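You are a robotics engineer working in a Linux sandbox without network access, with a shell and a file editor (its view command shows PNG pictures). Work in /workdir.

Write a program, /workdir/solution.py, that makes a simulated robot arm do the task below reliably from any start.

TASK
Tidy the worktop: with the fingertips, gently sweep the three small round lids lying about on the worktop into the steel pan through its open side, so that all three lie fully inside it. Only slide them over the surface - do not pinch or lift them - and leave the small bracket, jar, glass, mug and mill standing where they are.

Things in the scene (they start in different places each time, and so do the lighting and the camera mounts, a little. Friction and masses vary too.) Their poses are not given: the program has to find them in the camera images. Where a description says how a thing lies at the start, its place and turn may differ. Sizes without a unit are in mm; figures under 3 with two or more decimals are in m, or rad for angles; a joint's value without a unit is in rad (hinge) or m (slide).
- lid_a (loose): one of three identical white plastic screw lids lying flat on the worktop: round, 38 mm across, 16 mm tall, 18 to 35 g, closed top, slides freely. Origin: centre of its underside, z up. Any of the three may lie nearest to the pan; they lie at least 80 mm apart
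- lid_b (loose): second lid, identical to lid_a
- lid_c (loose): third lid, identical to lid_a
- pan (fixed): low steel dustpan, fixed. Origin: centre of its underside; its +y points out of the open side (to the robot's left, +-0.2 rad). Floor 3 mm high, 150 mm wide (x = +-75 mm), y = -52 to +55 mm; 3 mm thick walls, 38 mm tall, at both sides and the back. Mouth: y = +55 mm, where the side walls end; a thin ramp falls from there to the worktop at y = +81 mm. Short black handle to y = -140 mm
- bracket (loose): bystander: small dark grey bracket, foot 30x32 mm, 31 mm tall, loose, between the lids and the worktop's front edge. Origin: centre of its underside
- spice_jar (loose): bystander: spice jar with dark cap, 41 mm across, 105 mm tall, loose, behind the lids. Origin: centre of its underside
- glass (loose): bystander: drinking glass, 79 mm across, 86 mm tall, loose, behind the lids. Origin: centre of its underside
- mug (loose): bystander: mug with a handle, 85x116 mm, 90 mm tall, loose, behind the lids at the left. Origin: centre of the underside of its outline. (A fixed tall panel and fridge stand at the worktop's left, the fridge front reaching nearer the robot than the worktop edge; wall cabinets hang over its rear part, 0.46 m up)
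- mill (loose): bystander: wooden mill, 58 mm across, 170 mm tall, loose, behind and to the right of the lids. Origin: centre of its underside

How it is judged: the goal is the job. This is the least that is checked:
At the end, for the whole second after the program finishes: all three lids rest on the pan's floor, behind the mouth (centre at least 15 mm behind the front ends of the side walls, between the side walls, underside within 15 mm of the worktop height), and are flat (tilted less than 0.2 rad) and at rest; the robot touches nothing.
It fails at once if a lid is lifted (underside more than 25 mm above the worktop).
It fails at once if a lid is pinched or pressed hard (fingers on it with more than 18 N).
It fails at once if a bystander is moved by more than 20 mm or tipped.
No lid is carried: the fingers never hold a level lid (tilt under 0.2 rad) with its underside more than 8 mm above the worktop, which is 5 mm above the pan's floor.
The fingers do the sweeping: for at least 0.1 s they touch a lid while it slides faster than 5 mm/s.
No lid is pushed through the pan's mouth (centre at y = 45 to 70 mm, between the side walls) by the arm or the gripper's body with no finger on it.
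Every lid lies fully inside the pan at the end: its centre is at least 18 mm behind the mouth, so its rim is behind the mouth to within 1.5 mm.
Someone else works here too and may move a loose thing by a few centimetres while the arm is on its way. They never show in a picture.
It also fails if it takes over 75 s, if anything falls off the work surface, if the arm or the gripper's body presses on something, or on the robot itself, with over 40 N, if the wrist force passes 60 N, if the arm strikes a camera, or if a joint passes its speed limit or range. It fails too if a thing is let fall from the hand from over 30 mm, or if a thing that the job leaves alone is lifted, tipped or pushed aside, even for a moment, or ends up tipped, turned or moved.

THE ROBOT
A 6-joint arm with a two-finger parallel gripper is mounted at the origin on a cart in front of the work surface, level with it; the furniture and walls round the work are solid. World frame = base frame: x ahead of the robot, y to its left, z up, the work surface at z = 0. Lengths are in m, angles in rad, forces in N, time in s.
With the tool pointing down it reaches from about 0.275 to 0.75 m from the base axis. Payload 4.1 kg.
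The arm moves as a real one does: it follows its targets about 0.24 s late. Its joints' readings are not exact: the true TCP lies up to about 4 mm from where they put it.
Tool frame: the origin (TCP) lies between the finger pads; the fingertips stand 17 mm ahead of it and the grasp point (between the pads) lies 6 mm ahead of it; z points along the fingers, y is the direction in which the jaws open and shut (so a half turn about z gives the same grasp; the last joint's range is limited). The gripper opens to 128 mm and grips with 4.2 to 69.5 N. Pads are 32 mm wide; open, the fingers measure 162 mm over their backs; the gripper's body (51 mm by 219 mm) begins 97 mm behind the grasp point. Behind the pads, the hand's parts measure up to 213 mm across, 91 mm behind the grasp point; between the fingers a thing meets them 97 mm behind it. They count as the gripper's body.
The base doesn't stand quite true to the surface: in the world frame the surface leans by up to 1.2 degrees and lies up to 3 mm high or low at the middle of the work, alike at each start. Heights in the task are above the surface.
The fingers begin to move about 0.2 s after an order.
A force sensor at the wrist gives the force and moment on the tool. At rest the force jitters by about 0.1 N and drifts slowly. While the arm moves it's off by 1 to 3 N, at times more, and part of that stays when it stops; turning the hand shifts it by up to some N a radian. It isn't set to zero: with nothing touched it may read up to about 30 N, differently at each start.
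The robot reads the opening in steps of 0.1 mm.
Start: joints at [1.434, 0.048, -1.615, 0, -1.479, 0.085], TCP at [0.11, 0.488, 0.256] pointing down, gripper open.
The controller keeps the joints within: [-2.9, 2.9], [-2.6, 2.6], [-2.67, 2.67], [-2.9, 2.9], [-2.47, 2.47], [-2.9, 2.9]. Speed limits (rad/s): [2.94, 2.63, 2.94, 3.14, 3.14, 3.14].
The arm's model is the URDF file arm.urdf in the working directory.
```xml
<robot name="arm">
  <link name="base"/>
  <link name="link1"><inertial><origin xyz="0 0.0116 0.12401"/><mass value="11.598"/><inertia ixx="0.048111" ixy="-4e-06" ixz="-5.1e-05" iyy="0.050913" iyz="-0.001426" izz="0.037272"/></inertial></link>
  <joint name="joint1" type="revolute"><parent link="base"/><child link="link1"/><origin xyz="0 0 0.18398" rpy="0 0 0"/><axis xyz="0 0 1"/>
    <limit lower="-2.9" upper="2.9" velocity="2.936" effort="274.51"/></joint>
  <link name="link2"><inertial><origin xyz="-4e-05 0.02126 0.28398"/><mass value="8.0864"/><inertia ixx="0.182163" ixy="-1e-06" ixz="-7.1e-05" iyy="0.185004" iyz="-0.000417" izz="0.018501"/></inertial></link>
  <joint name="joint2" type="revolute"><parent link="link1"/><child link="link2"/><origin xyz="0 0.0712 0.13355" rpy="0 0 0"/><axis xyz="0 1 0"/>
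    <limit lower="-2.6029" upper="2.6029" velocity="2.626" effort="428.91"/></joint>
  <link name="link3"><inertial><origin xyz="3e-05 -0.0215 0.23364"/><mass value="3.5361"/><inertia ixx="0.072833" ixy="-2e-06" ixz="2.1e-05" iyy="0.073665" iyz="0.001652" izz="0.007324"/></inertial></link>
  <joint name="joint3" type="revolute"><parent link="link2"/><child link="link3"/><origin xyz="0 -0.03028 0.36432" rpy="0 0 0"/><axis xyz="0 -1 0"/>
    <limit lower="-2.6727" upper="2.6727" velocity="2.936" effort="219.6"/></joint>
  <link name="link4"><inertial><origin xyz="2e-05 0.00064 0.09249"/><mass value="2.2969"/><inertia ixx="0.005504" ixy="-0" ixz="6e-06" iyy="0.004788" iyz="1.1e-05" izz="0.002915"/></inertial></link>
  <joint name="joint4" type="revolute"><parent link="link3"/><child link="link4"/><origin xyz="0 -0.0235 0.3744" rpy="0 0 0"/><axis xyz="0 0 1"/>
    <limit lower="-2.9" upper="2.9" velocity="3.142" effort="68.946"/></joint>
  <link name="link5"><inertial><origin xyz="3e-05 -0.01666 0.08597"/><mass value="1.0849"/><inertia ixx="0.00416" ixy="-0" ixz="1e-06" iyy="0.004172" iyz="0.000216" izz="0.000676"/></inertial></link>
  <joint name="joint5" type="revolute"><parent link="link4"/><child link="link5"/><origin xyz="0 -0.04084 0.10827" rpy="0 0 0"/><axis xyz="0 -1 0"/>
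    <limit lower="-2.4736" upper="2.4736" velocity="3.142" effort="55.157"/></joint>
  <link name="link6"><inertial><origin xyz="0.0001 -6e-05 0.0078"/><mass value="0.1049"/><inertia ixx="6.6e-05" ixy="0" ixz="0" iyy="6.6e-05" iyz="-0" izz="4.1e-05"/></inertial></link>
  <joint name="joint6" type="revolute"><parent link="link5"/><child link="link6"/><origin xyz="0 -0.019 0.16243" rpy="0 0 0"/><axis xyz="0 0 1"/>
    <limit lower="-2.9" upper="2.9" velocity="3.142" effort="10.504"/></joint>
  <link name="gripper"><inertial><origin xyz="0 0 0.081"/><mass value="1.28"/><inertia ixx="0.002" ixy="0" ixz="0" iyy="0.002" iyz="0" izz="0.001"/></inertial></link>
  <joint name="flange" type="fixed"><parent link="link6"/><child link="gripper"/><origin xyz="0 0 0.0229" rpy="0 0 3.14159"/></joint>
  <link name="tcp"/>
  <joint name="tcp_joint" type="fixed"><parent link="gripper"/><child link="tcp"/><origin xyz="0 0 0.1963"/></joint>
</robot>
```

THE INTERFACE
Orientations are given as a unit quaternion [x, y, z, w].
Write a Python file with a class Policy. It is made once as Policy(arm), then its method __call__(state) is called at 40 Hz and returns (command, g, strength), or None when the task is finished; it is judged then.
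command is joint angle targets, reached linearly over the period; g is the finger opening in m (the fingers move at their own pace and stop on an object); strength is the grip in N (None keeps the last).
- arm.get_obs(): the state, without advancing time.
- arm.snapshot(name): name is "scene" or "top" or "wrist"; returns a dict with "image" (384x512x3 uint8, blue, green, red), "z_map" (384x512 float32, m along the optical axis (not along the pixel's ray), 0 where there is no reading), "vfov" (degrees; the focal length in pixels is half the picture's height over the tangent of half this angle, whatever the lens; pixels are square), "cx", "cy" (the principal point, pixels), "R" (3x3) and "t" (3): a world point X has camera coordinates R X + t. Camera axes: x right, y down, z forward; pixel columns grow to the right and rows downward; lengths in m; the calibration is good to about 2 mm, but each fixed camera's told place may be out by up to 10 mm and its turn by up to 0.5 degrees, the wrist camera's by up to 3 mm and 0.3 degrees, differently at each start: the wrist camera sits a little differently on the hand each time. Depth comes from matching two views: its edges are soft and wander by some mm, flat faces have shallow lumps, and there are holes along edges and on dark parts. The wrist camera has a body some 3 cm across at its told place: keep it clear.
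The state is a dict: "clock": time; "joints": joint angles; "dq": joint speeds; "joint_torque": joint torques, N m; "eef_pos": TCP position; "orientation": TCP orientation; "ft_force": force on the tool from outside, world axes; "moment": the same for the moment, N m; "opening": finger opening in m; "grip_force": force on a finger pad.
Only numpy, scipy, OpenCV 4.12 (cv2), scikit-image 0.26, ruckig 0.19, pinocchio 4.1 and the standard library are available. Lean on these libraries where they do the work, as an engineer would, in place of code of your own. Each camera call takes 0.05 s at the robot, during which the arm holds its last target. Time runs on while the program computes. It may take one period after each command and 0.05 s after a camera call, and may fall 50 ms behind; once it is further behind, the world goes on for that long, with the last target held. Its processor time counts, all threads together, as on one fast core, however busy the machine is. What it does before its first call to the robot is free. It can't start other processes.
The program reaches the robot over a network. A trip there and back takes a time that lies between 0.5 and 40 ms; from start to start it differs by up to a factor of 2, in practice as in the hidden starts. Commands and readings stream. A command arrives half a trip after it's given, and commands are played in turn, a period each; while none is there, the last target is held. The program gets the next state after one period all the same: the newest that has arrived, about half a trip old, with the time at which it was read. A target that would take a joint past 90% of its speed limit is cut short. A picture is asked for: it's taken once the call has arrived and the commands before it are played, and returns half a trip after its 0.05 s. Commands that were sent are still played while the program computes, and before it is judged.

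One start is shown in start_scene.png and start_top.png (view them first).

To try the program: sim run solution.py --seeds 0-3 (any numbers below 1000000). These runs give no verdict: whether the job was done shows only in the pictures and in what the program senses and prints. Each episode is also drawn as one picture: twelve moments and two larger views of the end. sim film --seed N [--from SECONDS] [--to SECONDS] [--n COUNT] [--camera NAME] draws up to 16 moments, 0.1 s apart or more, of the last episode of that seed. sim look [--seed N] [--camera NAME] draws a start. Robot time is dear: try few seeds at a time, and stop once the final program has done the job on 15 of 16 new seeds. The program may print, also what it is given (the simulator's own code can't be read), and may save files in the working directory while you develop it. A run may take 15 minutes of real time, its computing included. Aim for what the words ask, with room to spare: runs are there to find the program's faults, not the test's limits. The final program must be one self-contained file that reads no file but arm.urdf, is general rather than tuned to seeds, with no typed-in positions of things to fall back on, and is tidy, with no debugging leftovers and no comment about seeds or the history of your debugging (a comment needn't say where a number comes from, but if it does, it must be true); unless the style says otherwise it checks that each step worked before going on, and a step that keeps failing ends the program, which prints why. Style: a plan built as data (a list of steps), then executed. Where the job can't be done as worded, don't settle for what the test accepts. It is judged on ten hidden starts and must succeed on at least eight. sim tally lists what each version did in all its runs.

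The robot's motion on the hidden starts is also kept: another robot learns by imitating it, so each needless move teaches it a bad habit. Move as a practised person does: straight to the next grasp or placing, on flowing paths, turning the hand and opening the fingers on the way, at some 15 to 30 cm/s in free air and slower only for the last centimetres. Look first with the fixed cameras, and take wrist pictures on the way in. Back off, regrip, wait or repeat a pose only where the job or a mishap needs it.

View /workdir/start_scene.png

View /workdir/start_top.png

```bash
cd /workdir; ls -la; sim --help; cat arm.urdf | head -50; nproc
```

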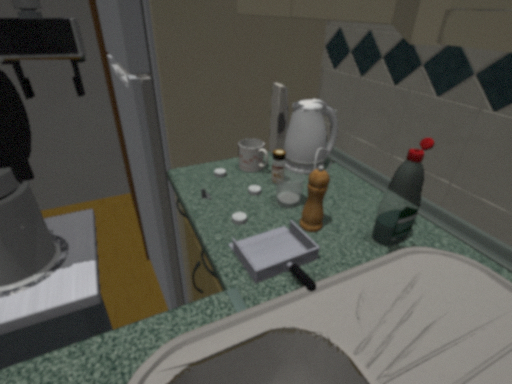

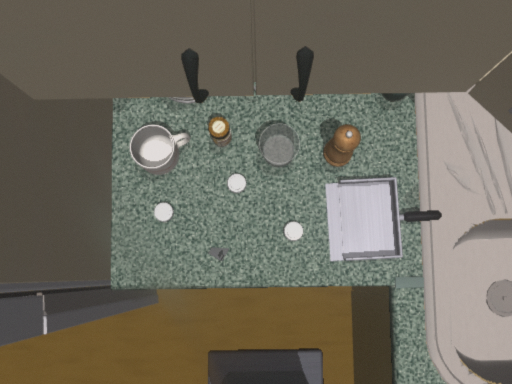

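```text
total 596
drwxr-xr-x  3 agent agent   4096 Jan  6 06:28 .
drwxr-xr-x 23 root  root    4096 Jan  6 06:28 ..
-rw-r--r--  1 agent agent   3057 Jan  1  1970 arm.urdf
drwxr-xr-x  2 agent agent   4096 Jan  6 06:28 pics
-rw-r--r--  1 agent agent 297847 Jan  1  1970 start_scene.png
-rw-r--r--  1 agent agent 292740 Jan  1  1970 start_top.png
usage: sim [-h] {run,look,film,tally} ...

positional arguments:
  {run,look,film,tally}

options:
  -h, --help            show this help message and exit
<robot name="arm">
  <link name="base"/>
  <link name="link1"><inertial><origin xyz="0 0.0116 0.12401"/><mass value="11.598"/><inertia ixx="0.048111" ixy="-4e-06" ixz="-5.1e-05" iyy="0.050913" iyz="-0.001426" izz="0.037272"/></inertial></link>
  <joint name="joint1" type="revolute"><parent link="base"/><child link="link1"/><origin xyz="0 0 0.18398" rpy="0 0 0"/><axis xyz="0 0 1"/>
    <limit lower="-2.9" upper="2.9" velocity="2.936" effort="274.51"/></joint>
  <link name="link2"><inertial><origin xyz="-4e-05 0.02126 0.28398"/><mass value="8.0864"/><inertia ixx="0.182163" ixy="-1e-06" ixz="-7.1e-05" iyy="0.185004" iyz="-0.000417" izz="0.018501"/></inertial></link>
  <joint name="joint2" type="revolute"><parent link="link1"/><child link="link2"/><origin xyz="0 0.0712 0.13355" rpy="0 0 0"/><axis xyz="0 1 0"/>
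    <limit lower="-2.6029" upper="2.6029" velocity="2.626" effort="428.91"/></joint>
  <link name="link3"><inertial><origin xyz="3e-05 -0.0215 0.23364"/><mass value="3.5361"/><inertia ixx="0.072833" ixy="-2e-06" ixz="2.1e-05" iyy="0.073665" iyz="0.001652" izz="0.007324"/></inertial></link>
  <joint name="joint3" type="revolute"><parent link="link2"/><child link="link3"/><origin xyz="0 -0.03028 0.36432" rpy="0 0 0"/><axis xyz="0 -1 0"/>
    <limit lower="-2.6727" upper="2.6727" velocity="2.936" effort="219.6"/></joint>
  <link name="link4"><inertial><origin xyz="2e-05 0.00064 0.09249"/><mass value="2.2969"/><inertia ixx="0.005504" ixy="-0" ixz="6e-06" iyy="0.004788" iyz="1.1e-05" izz="0.002915"/></inertial></link>
  <joint name="joint4" type="revolute"><parent link="link3"/><child link="link4"/><origin xyz="0 -0.0235 0.3744" rpy="0 0 0"/><axis xyz="0 0 1"/>
    <limit lower="-2.9" upper="2.9" velocity="3.142" effort="68.946"/></joint>
  <link name="link5"><inertial><origin xyz="3e-05 -0.01666 0.08597"/><mass value="1.0849"/><inertia ixx="0.00416" ixy="-0" ixz="1e-06" iyy="0.004172" iyz="0.000216" izz="0.000676"/></inertial></link>
  <joint name="joint5" type="revolute"><parent link="link4"/><child link="link5"/><origin xyz="0 -0.04084 0.10827" rpy="0 0 0"/><axis xyz="0 -1 0"/>
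    <limit lower="-2.4736" upper="2.4736" velocity="3.142" effort="55.157"/></joint>
  <link name="link6"><inertial><origin xyz="0.0001 -6e-05 0.0078"/><mass value="0.1049"/><inertia ixx="6.6e-05" ixy="0" ixz="0" iyy="6.6e-05" iyz="-0" izz="4.1e-05"/></inertial></link>
  <joint name="joint6" type="revolute"><parent link="link5"/><child link="link6"/><origin xyz="0 -0.019 0.16243" rpy="0 0 0"/><axis xyz="0 0 1"/>
    <limit lower="-2.9" upper="2.9" velocity="3.142" effort="10.504"/></joint>
  <link name="gripper"><inertial><origin xyz="0 0 0.081"/><mass value="1.28"/><inertia ixx="0.002" ixy="0" ixz="0" iyy="0.002" iyz="0" izz="0.001"/></inertial></link>
  <joint name="flange" type="fixed"><parent link="link6"/><child link="gripper"/><origin xyz="0 0 0.0229" rpy="0 0 3.14159"/></joint>
  <link name="tcp"/>
  <joint name="tcp_joint" type="fixed"><parent link="gripper"/><child link="tcp"/><origin xyz="0 0 0.1963"/></joint>
</robot>4
```

```bash
cd /workdir; for c in run look film tally; do sim $c --help; done; ls pics; for s in 1 2 3 4 5 6; do sim look --seed $s --camera top; done; sim look --seed 1 --camera wrist
```

```text
usage: sim run [-h] [--seeds SEEDS] [--film] program

positional arguments:
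  program

options:
  -h, --help     show this help message and exit
  --seeds SEEDS
  --film
usage: sim look [-h] [--seed SEED] [--camera CAMERA]

options:
  -h, --help       show this help message and exit
  --seed SEED
  --camera CAMERA
usage: sim film [-h] [--seed SEED] [--from START] [--to STOP] [--n N]
                [--camera CAMERA]

options:
  -h, --help       show this help message and exit
  --seed SEED
  --from START
  --to STOP
  --n N
  --camera CAMERA
usage: sim tally [-h] [program]

positional arguments:
  program

options:
  -h, --help  show this help message and exit
picture: /workdir/pics/look_1.png
picture: /workdir/pics/look_2.png
picture: /workdir/pics/look_3.png
picture: /workdir/pics/look_4.png
picture: /workdir/pics/look_5.png
picture: /workdir/pics/look_6.png
picture: /workdir/pics/look_7.png
```

```bash
cd /workdir; python3 -c "
import cv2,numpy as np
im=[cv2.imread(f'pics/look_{i}.png') for i in range(1,8)]
print([i.shape for i in im])
cv2.imwrite('m.png',np.vstack([np.hstack(im[:3]),np.hstack(im[3:6])]))"
```

View /workdir/m.png

View /workdir/pics/look_7.png

```text
[(384, 512, 3), (384, 512, 3), (384, 512, 3), (384, 512, 3), (384, 512, 3), (384, 512, 3), (384, 512, 3)]
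```

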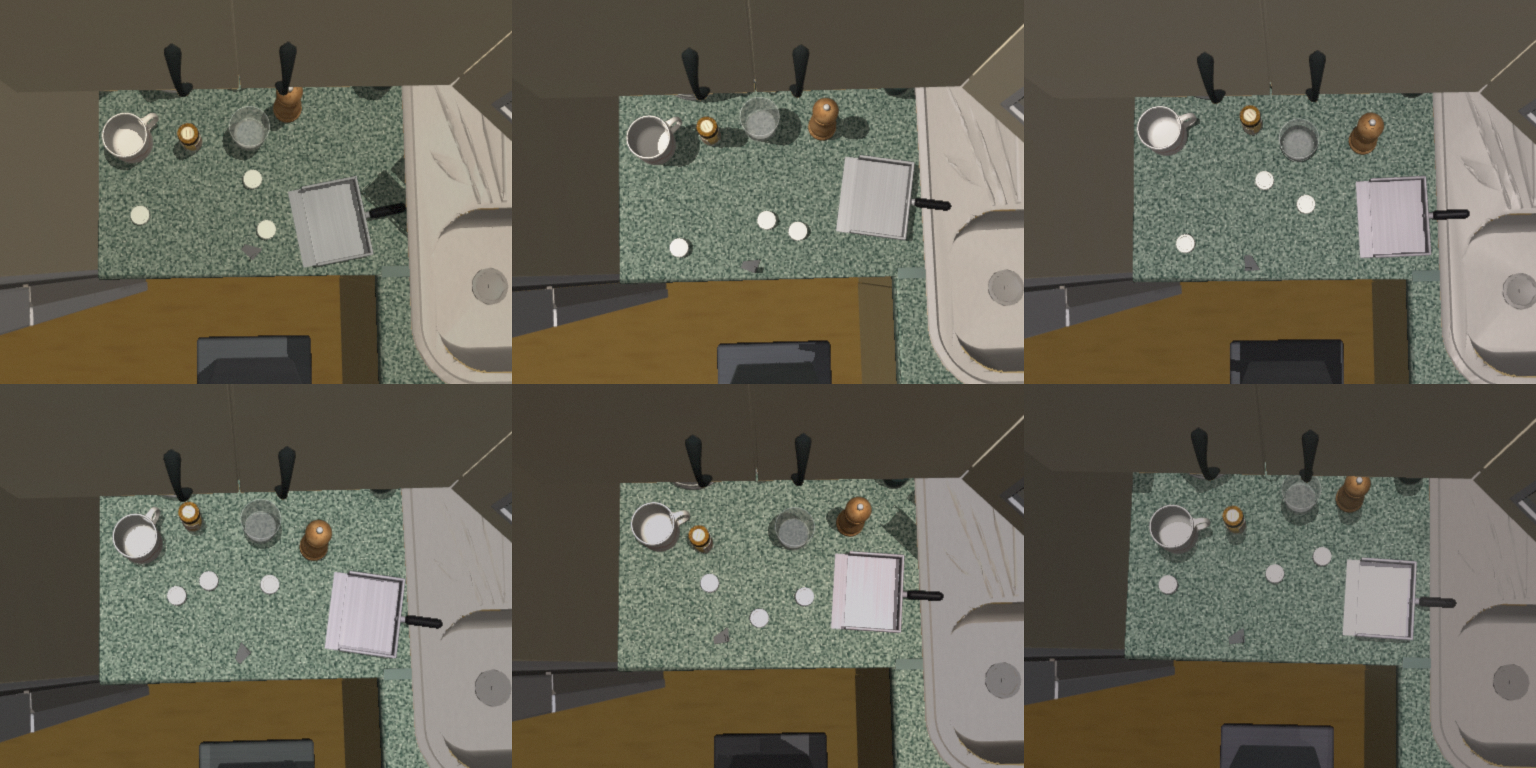

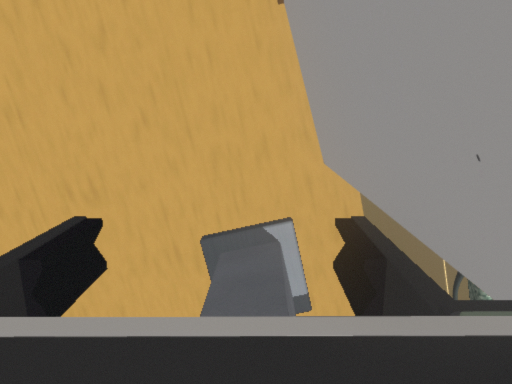

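```bash
cd /workdir; mkdir -p data; cat > cap.py <<'E'
import pickle,time,os,numpy as np
class Policy:
    def __init__(s,arm): s.arm=arm
    def __call__(s,st):
        d={n:s.arm.snapshot(n) for n in('top','scene','wrist')}
        d['st']=st
        k=len(os.listdir('data'))
        pickle.dump(d,open(f'data/s{k}.pkl','wb'))
        np.set_printoptions(precision=4,suppress=True)
        print(k,st)
        for n in('top','scene','wrist'):
            c=d[n];print(n,c['vfov'],c['cx'],c['cy'],-c['R'].T@c['t'],c['R'])
        return None
E
sim run cap.py --seeds 0-0; sim run cap.py --seeds 1-5 | grep -v '^ ' | cut -c1-150; ls data
```

```text
seed 0: ran (1.46 s)
  peaks (forces smoothed over 0.04 s; joint_speed as a share of its limit): {'wrist_N': 0.03, 'joint_speed': 0.0}
  printed:
    0 {'clock': 0.0, 'joints': array([ 1.4339,  0.0482, -1.6156,  0.0001, -1.4789,  0.0849]), 'dq': array([ 0.0006, -0.0005, -0.0019, -0.0004, -0.001 , -0.0002]), 'joint_torque': array([  0.236 , -36.2392,  30.3715,  -1.3759,   0.0947,   0.0101]), 'eef_pos': array([0.1099, 0.4873, 0.255 ]), 'orientation': array([ 0.781 ,  0.6245, -0.0004,  0.0004]), 'ft_force': array([ 2.1281,  4.0656, -6.8083]), 'moment': array([ 0.1058, -0.131 , -0.0444]), 'grip_force': 0.0, 'opening': 0.128502}
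    top 32.18820963482667 257.3660741235301 192.6860292815946 [0.4084 0.0293 1.3412] [[-0.0003 -0.9999  0.0133]
     [-0.9919 -0.0014 -0.1269]
     [ 0.1269 -0.0132 -0.9918]]
    scene 64.19589341599222 253.87332242831008 191.17495407845237 [ 0.2405 -0.6715  0.4669] [[ 0.9    -0.4356 -0.0185]
     [-0.2365 -0.4521 -0.86  ]
     [ 0.3663  0.7784 -0.5099]]
    wrist 55.61409156390851 260.45766077478424 195.55829755363095 [0.1455 0.552  0.4304] [[ 0.9754 -0.2204 -0.0001]
     [-0.2146 -0.9494  0.2293]
     [-0.0506 -0.2236 -0.9734]]
1 run
seed 1: ran (1.45 s)
seed 2: ran (1.45 s)
seed 3: ran (1.45 s)
seed 4: ran (1.45 s)
seed 5: ran (1.45 s)
5 run
s0.pkl
s1.pkl
s2.pkl
s3.pkl
s4.pkl
s5.pkl
```

```bash
cd /workdir; cat > v.py <<'E'
import pickle,numpy as np,cv2
def cloud(c):
    z=c['z_map'];f=192/np.tan(np.radians(c['vfov'])/2)
    v,u=np.mgrid[:384,:512]
    P=np.stack([(u-c['cx'])/f*z,(v-c['cy'])/f*z,z],-1)
    return (P-c['t'])@c['R']
if __name__=='__main__':
  rows=[]
  for k in (0,1):
    d=pickle.load(open(f'data/s{k}.pkl','rb'))
    for n in('top','scene'):
        c=d[n];W=cloud(c)
        h=cv2.applyColorMap(np.clip((W[...,2]+.02)/.08*255,0,255).astype('u1'),cv2.COLORMAP_JET);h[c['z_map']==0]=0
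        h2=cv2.applyColorMap(np.clip((W[...,2]+.02)/.6*255,0,255).astype('u1'),cv2.COLORMAP_JET);h2[c['z_map']==0]=0
        rows.append(np.hstack([c['image'],h,h2]))
  cv2.imwrite('m.png',np.vstack(rows))
  # plan view
  d=pickle.load(open(f'data/s0.pkl','rb'))
  import itertools
  P=np.vstack([cloud(d[n])[d[n]['z_map']>0] for n in('top','scene','wrist')])
  ims=[]
  for lo,hi in((-.02,.25),(.25,.45),(.45,1.0)):
    im=np.zeros((650,650,3),'u1');Q=P[(P[:,2]>lo)&(P[:,2]<hi)];Q=Q[np.argsort(Q[:,2])]
    r=((1.1-Q[:,0])*500).astype(int);cc=((.75-Q[:,1])*500).astype(int);ok=(r>=0)&(r<650)&(cc>=0)&(cc<650)
    col=cv2.applyColorMap(((Q[:,2]-lo)/(hi-lo)*255).astype('u1')[:,None],cv2.COLORMAP_JET)[:,0]
    im[r[ok],cc[ok]]=col[ok]
    for a in np.arange(-.5,1.1,.1):
        r=int((1.1-a)*500);cv2.line(im,(0,r),(650,r),(90,90,90));cv2.putText(im,f'{a:.1f}',(0,r),0,.4,(255,255,255))
        r=int((.75-a)*500);cv2.line(im,(r,0),(r,650),(90,90,90));cv2.putText(im,f'{a:.1f}',(r,10),0,.4,(255,255,255))
    ims.append(im)
  cv2.imwrite('m2.png',np.hstack(ims))
E
python3 v.py; python3 -c "import matplotlib; print(1)"
```

View /workdir/m.png

View /workdir/m2.png

```text
Traceback (most recent call last):
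  File "<string>", line 1, in <module>
    import matplotlib; print(1)
    ^^^^^^^^^^^^^^^^^
ModuleNotFoundError: No module named 'matplotlib'
```

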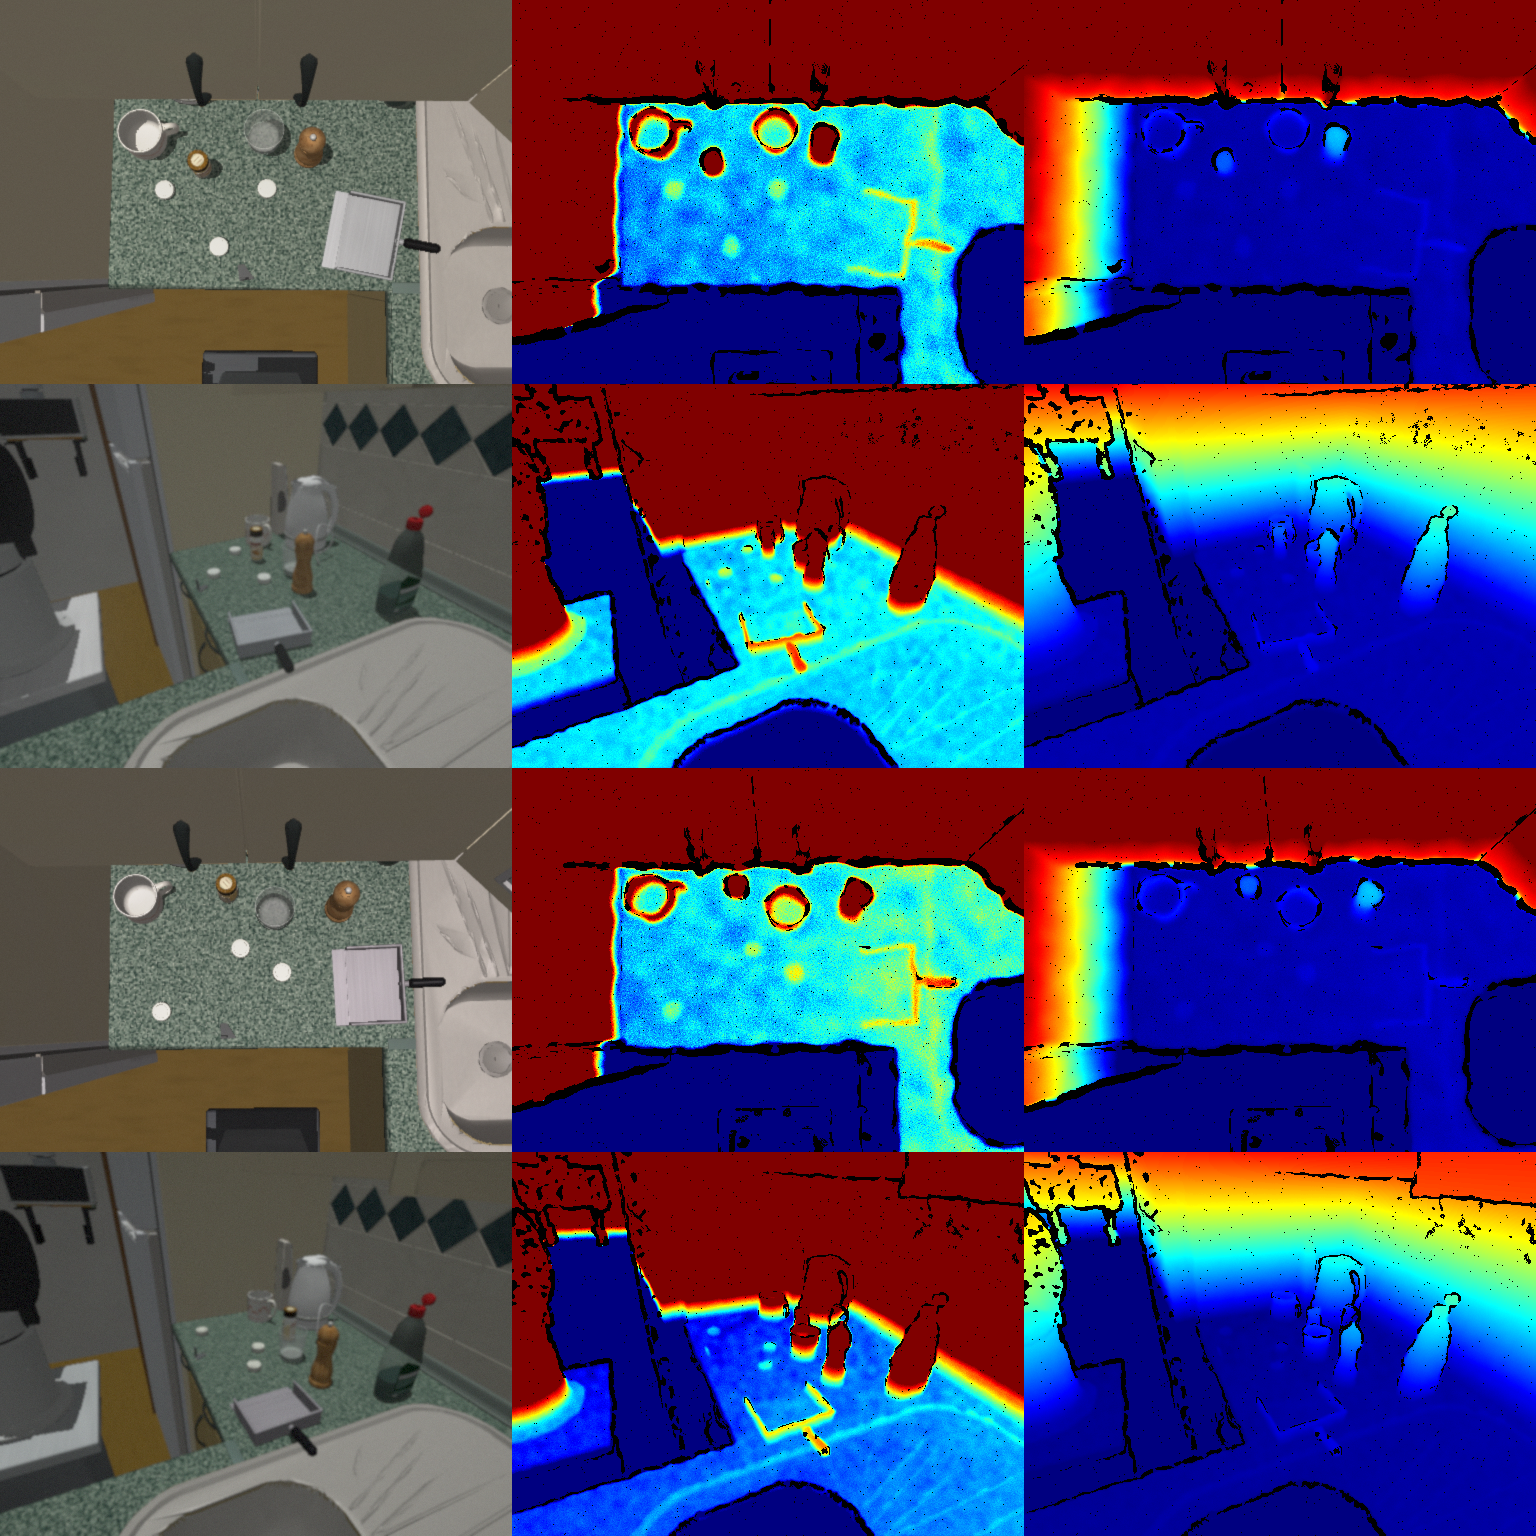

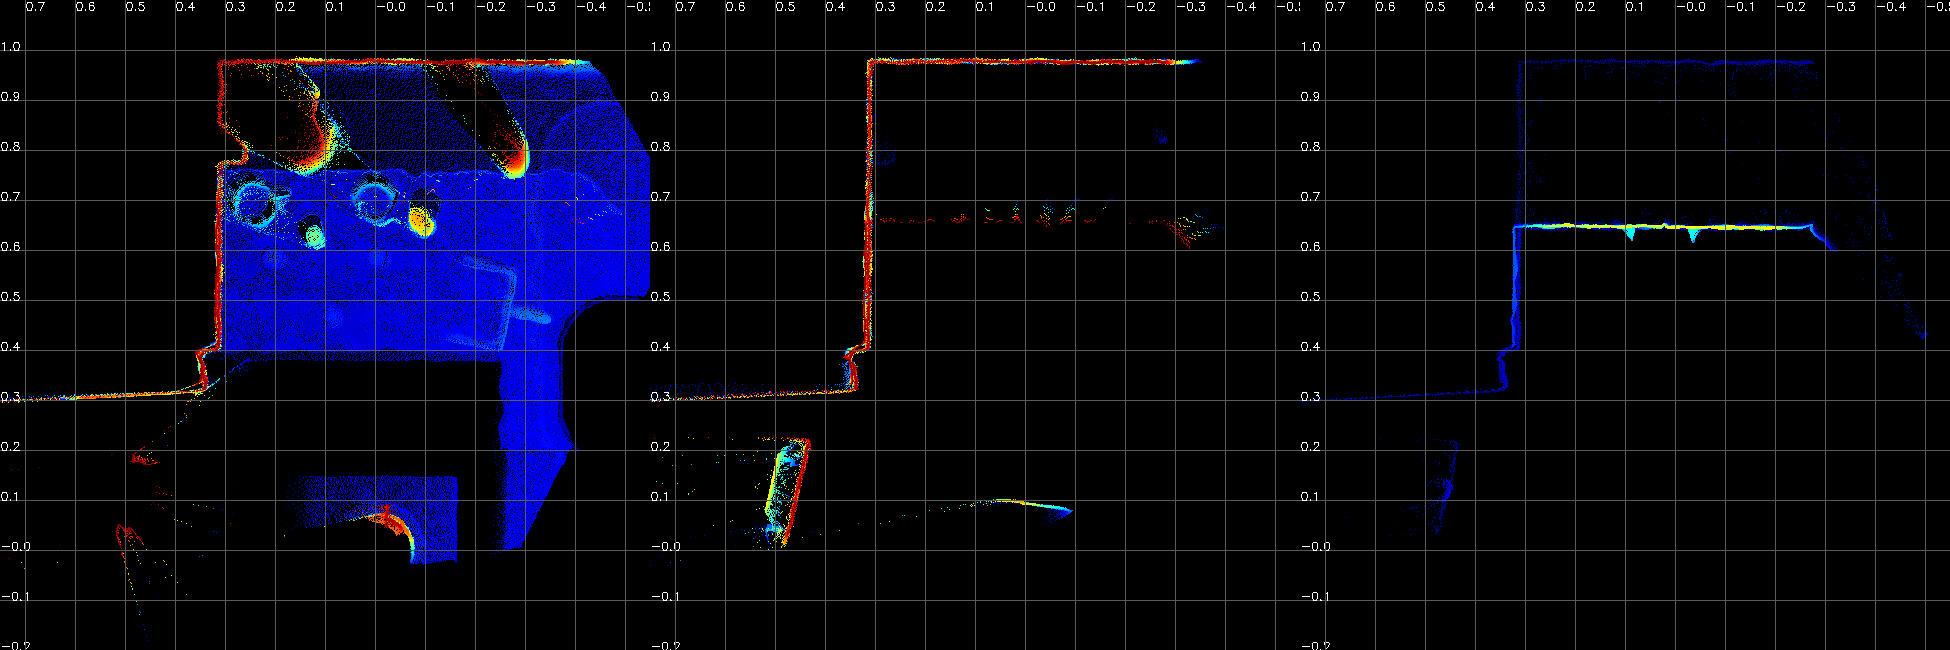

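```bash
cd /workdir; mkdir -p ex; cat > ex1.py <<'E'
import pickle,time,os,numpy as np,pinocchio as pin
from scipy.interpolate import CubicSpline
M=pin.buildModelFromUrdf('arm.urdf');D=M.createData();F=M.getFrameId('tcp')
def rot(y):
    c,s=np.cos(y),np.sin(y);return np.array([[c,s,0],[s,-c,0],[0,0,-1.]])
def ik(p,q):
    T=pin.SE3(rot(p[3]),p[:3].copy())
    for _ in range(6):
        pin.framesForwardKinematics(M,D,q)
        e=pin.log6(D.oMf[F].actInv(T)).vector
        q=q+np.linalg.solve(pin.computeFrameJacobian(M,D,q,F),e)
    return q
class Policy:
    def __init__(s,arm): s.arm=arm;s.gen=s.run();s.log=[];s.pics=[];s.g=.128
    def __call__(s,st):
        s.st=st
        r=next(s.gen,None)
        if r is None:
            pickle.dump((s.log,s.pics),open(f'ex/e{len(os.listdir("ex"))}.pkl','wb'));return None
        s.log.append((st,s.q.copy(),s.p.copy()));return s.q,s.g,10
    def snap(s,*names):
        for n in names: s.pics.append((n,s.st,s.arm.snapshot(n),s.arm.get_obs()))
    def go(s,pts,T,snaps=()):
        P=np.vstack([s.p]+pts);d=np.r_[0,np.cumsum(np.linalg.norm(np.diff(P[:,:3],axis=0),axis=1)+1e-6)]
        c=CubicSpline(d/d[-1],P,bc_type='natural');n=int(T*40)
        for i in range(1,n+1):
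            u=i/n;s.p=c(3*u*u-2*u**3);s.q=ik(s.p,s.q)
            if i in snaps:s.snap('wrist')
            yield 1
    def wait(s,T):
        for i in range(int(T*40)):yield 1
    def touch(s):
        yield from s.wait(.5);s.snap('wrist');f=s.st['ft_force'][2]
        while s.st['ft_force'][2]-f<3 and s.p[2]>0:
            s.p=s.p-[0,0,.00015,0];s.q=ik(s.p,s.q);yield 1
        print('touch',s.st['eef_pos'],s.st['eef_pos'][2]-.017,s.st['ft_force'][2]-f)
        yield from s.go([s.p+[0,0,.03,0]],.5)
    def run(s):
        s.q=s.st['joints'].copy();s.p=np.r_[s.st['eef_pos'],1.349];Y=-np.pi/2
        s.snap('top','scene','wrist')
        yield from s.go([[.17,.33,.25,1.0],[.25,.19,.24,.3],[.38,.07,.22,-.8],[.47,0,.2,Y]],3.2,(90,105,115))
        yield from s.wait(.7);s.snap('top','scene','wrist');s.g=.022
        yield from s.go([[.5,-.04,.08,Y]],1.2)
        yield from s.wait(.7);s.snap('top','scene','wrist')
        yield from s.go([[.5,-.04,.028,Y]],.6);s.snap('top','scene')
        yield from s.touch()
        for xy in([.53,.16],[.43,.19]):
            yield from s.go([s.p*[1,1,0,1]+[0,0,.07,0]],.3)
            yield from s.go([xy+[.07,Y]],1.)
            yield from s.go([xy+[.028,Y]],.6)
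            yield from s.touch()
E
sim run ex1.py --seeds 0
```

```text
seed 0: stopped at 17.53 s: the arm or the gripper's body pressed on something with over 40 N (arm wrist1 on panel_1_c0) (17.53 s)
  peaks (forces smoothed over 0.04 s; joint_speed as a share of its limit): {'wrist_N': 18.24, 'joint_speed': 0.31}
  printed:
    touch [ 0.50001604 -0.04009579  0.0151348 ] -0.0018652019406226305 5.430550514781598
    touch [0.53003244 0.15997868 0.01291352] -0.00408647653169514 6.937535981541322
seed 0 drawn, picture: /workdir/pics/film_7_0.png
1 run
```

View /workdir/pics/film_7_0.png

```bash
cd /workdir; sim film --seed 0 --from 16 --to 17.5 --n 4 --camera top; sim film --seed 0 --from 3 --to 17.5 --n 6 --camera scene;  sim film --seed 0 --from 3 --to 17.5 --n 6 --camera foo
```

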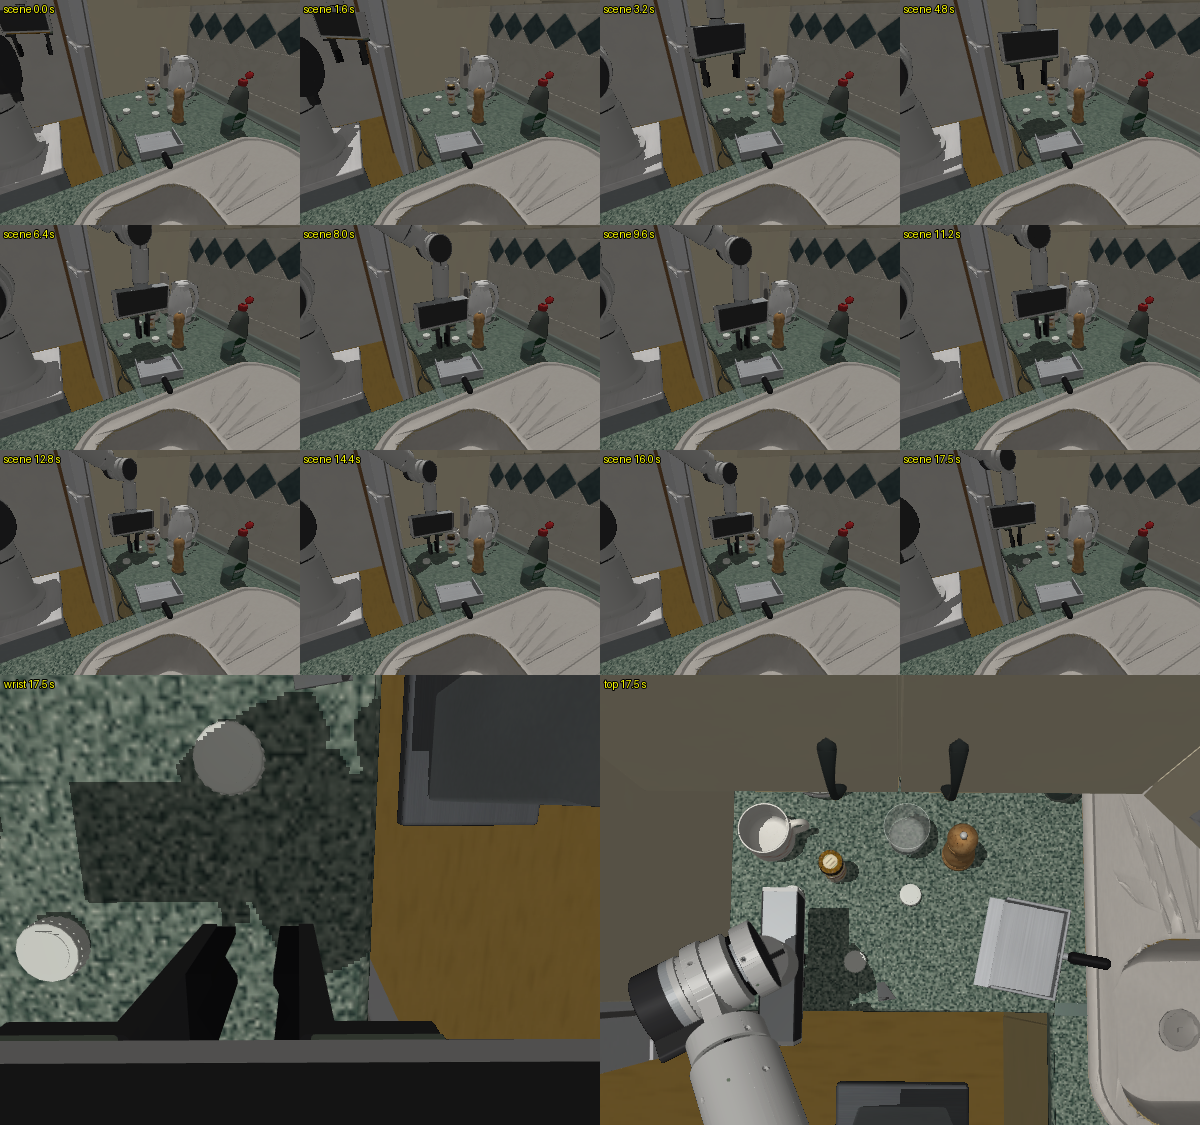

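```text
picture: /workdir/pics/part_0_0.png
picture: /workdir/pics/part_1_0.png
refused: cameras: scene, top, wrist
```

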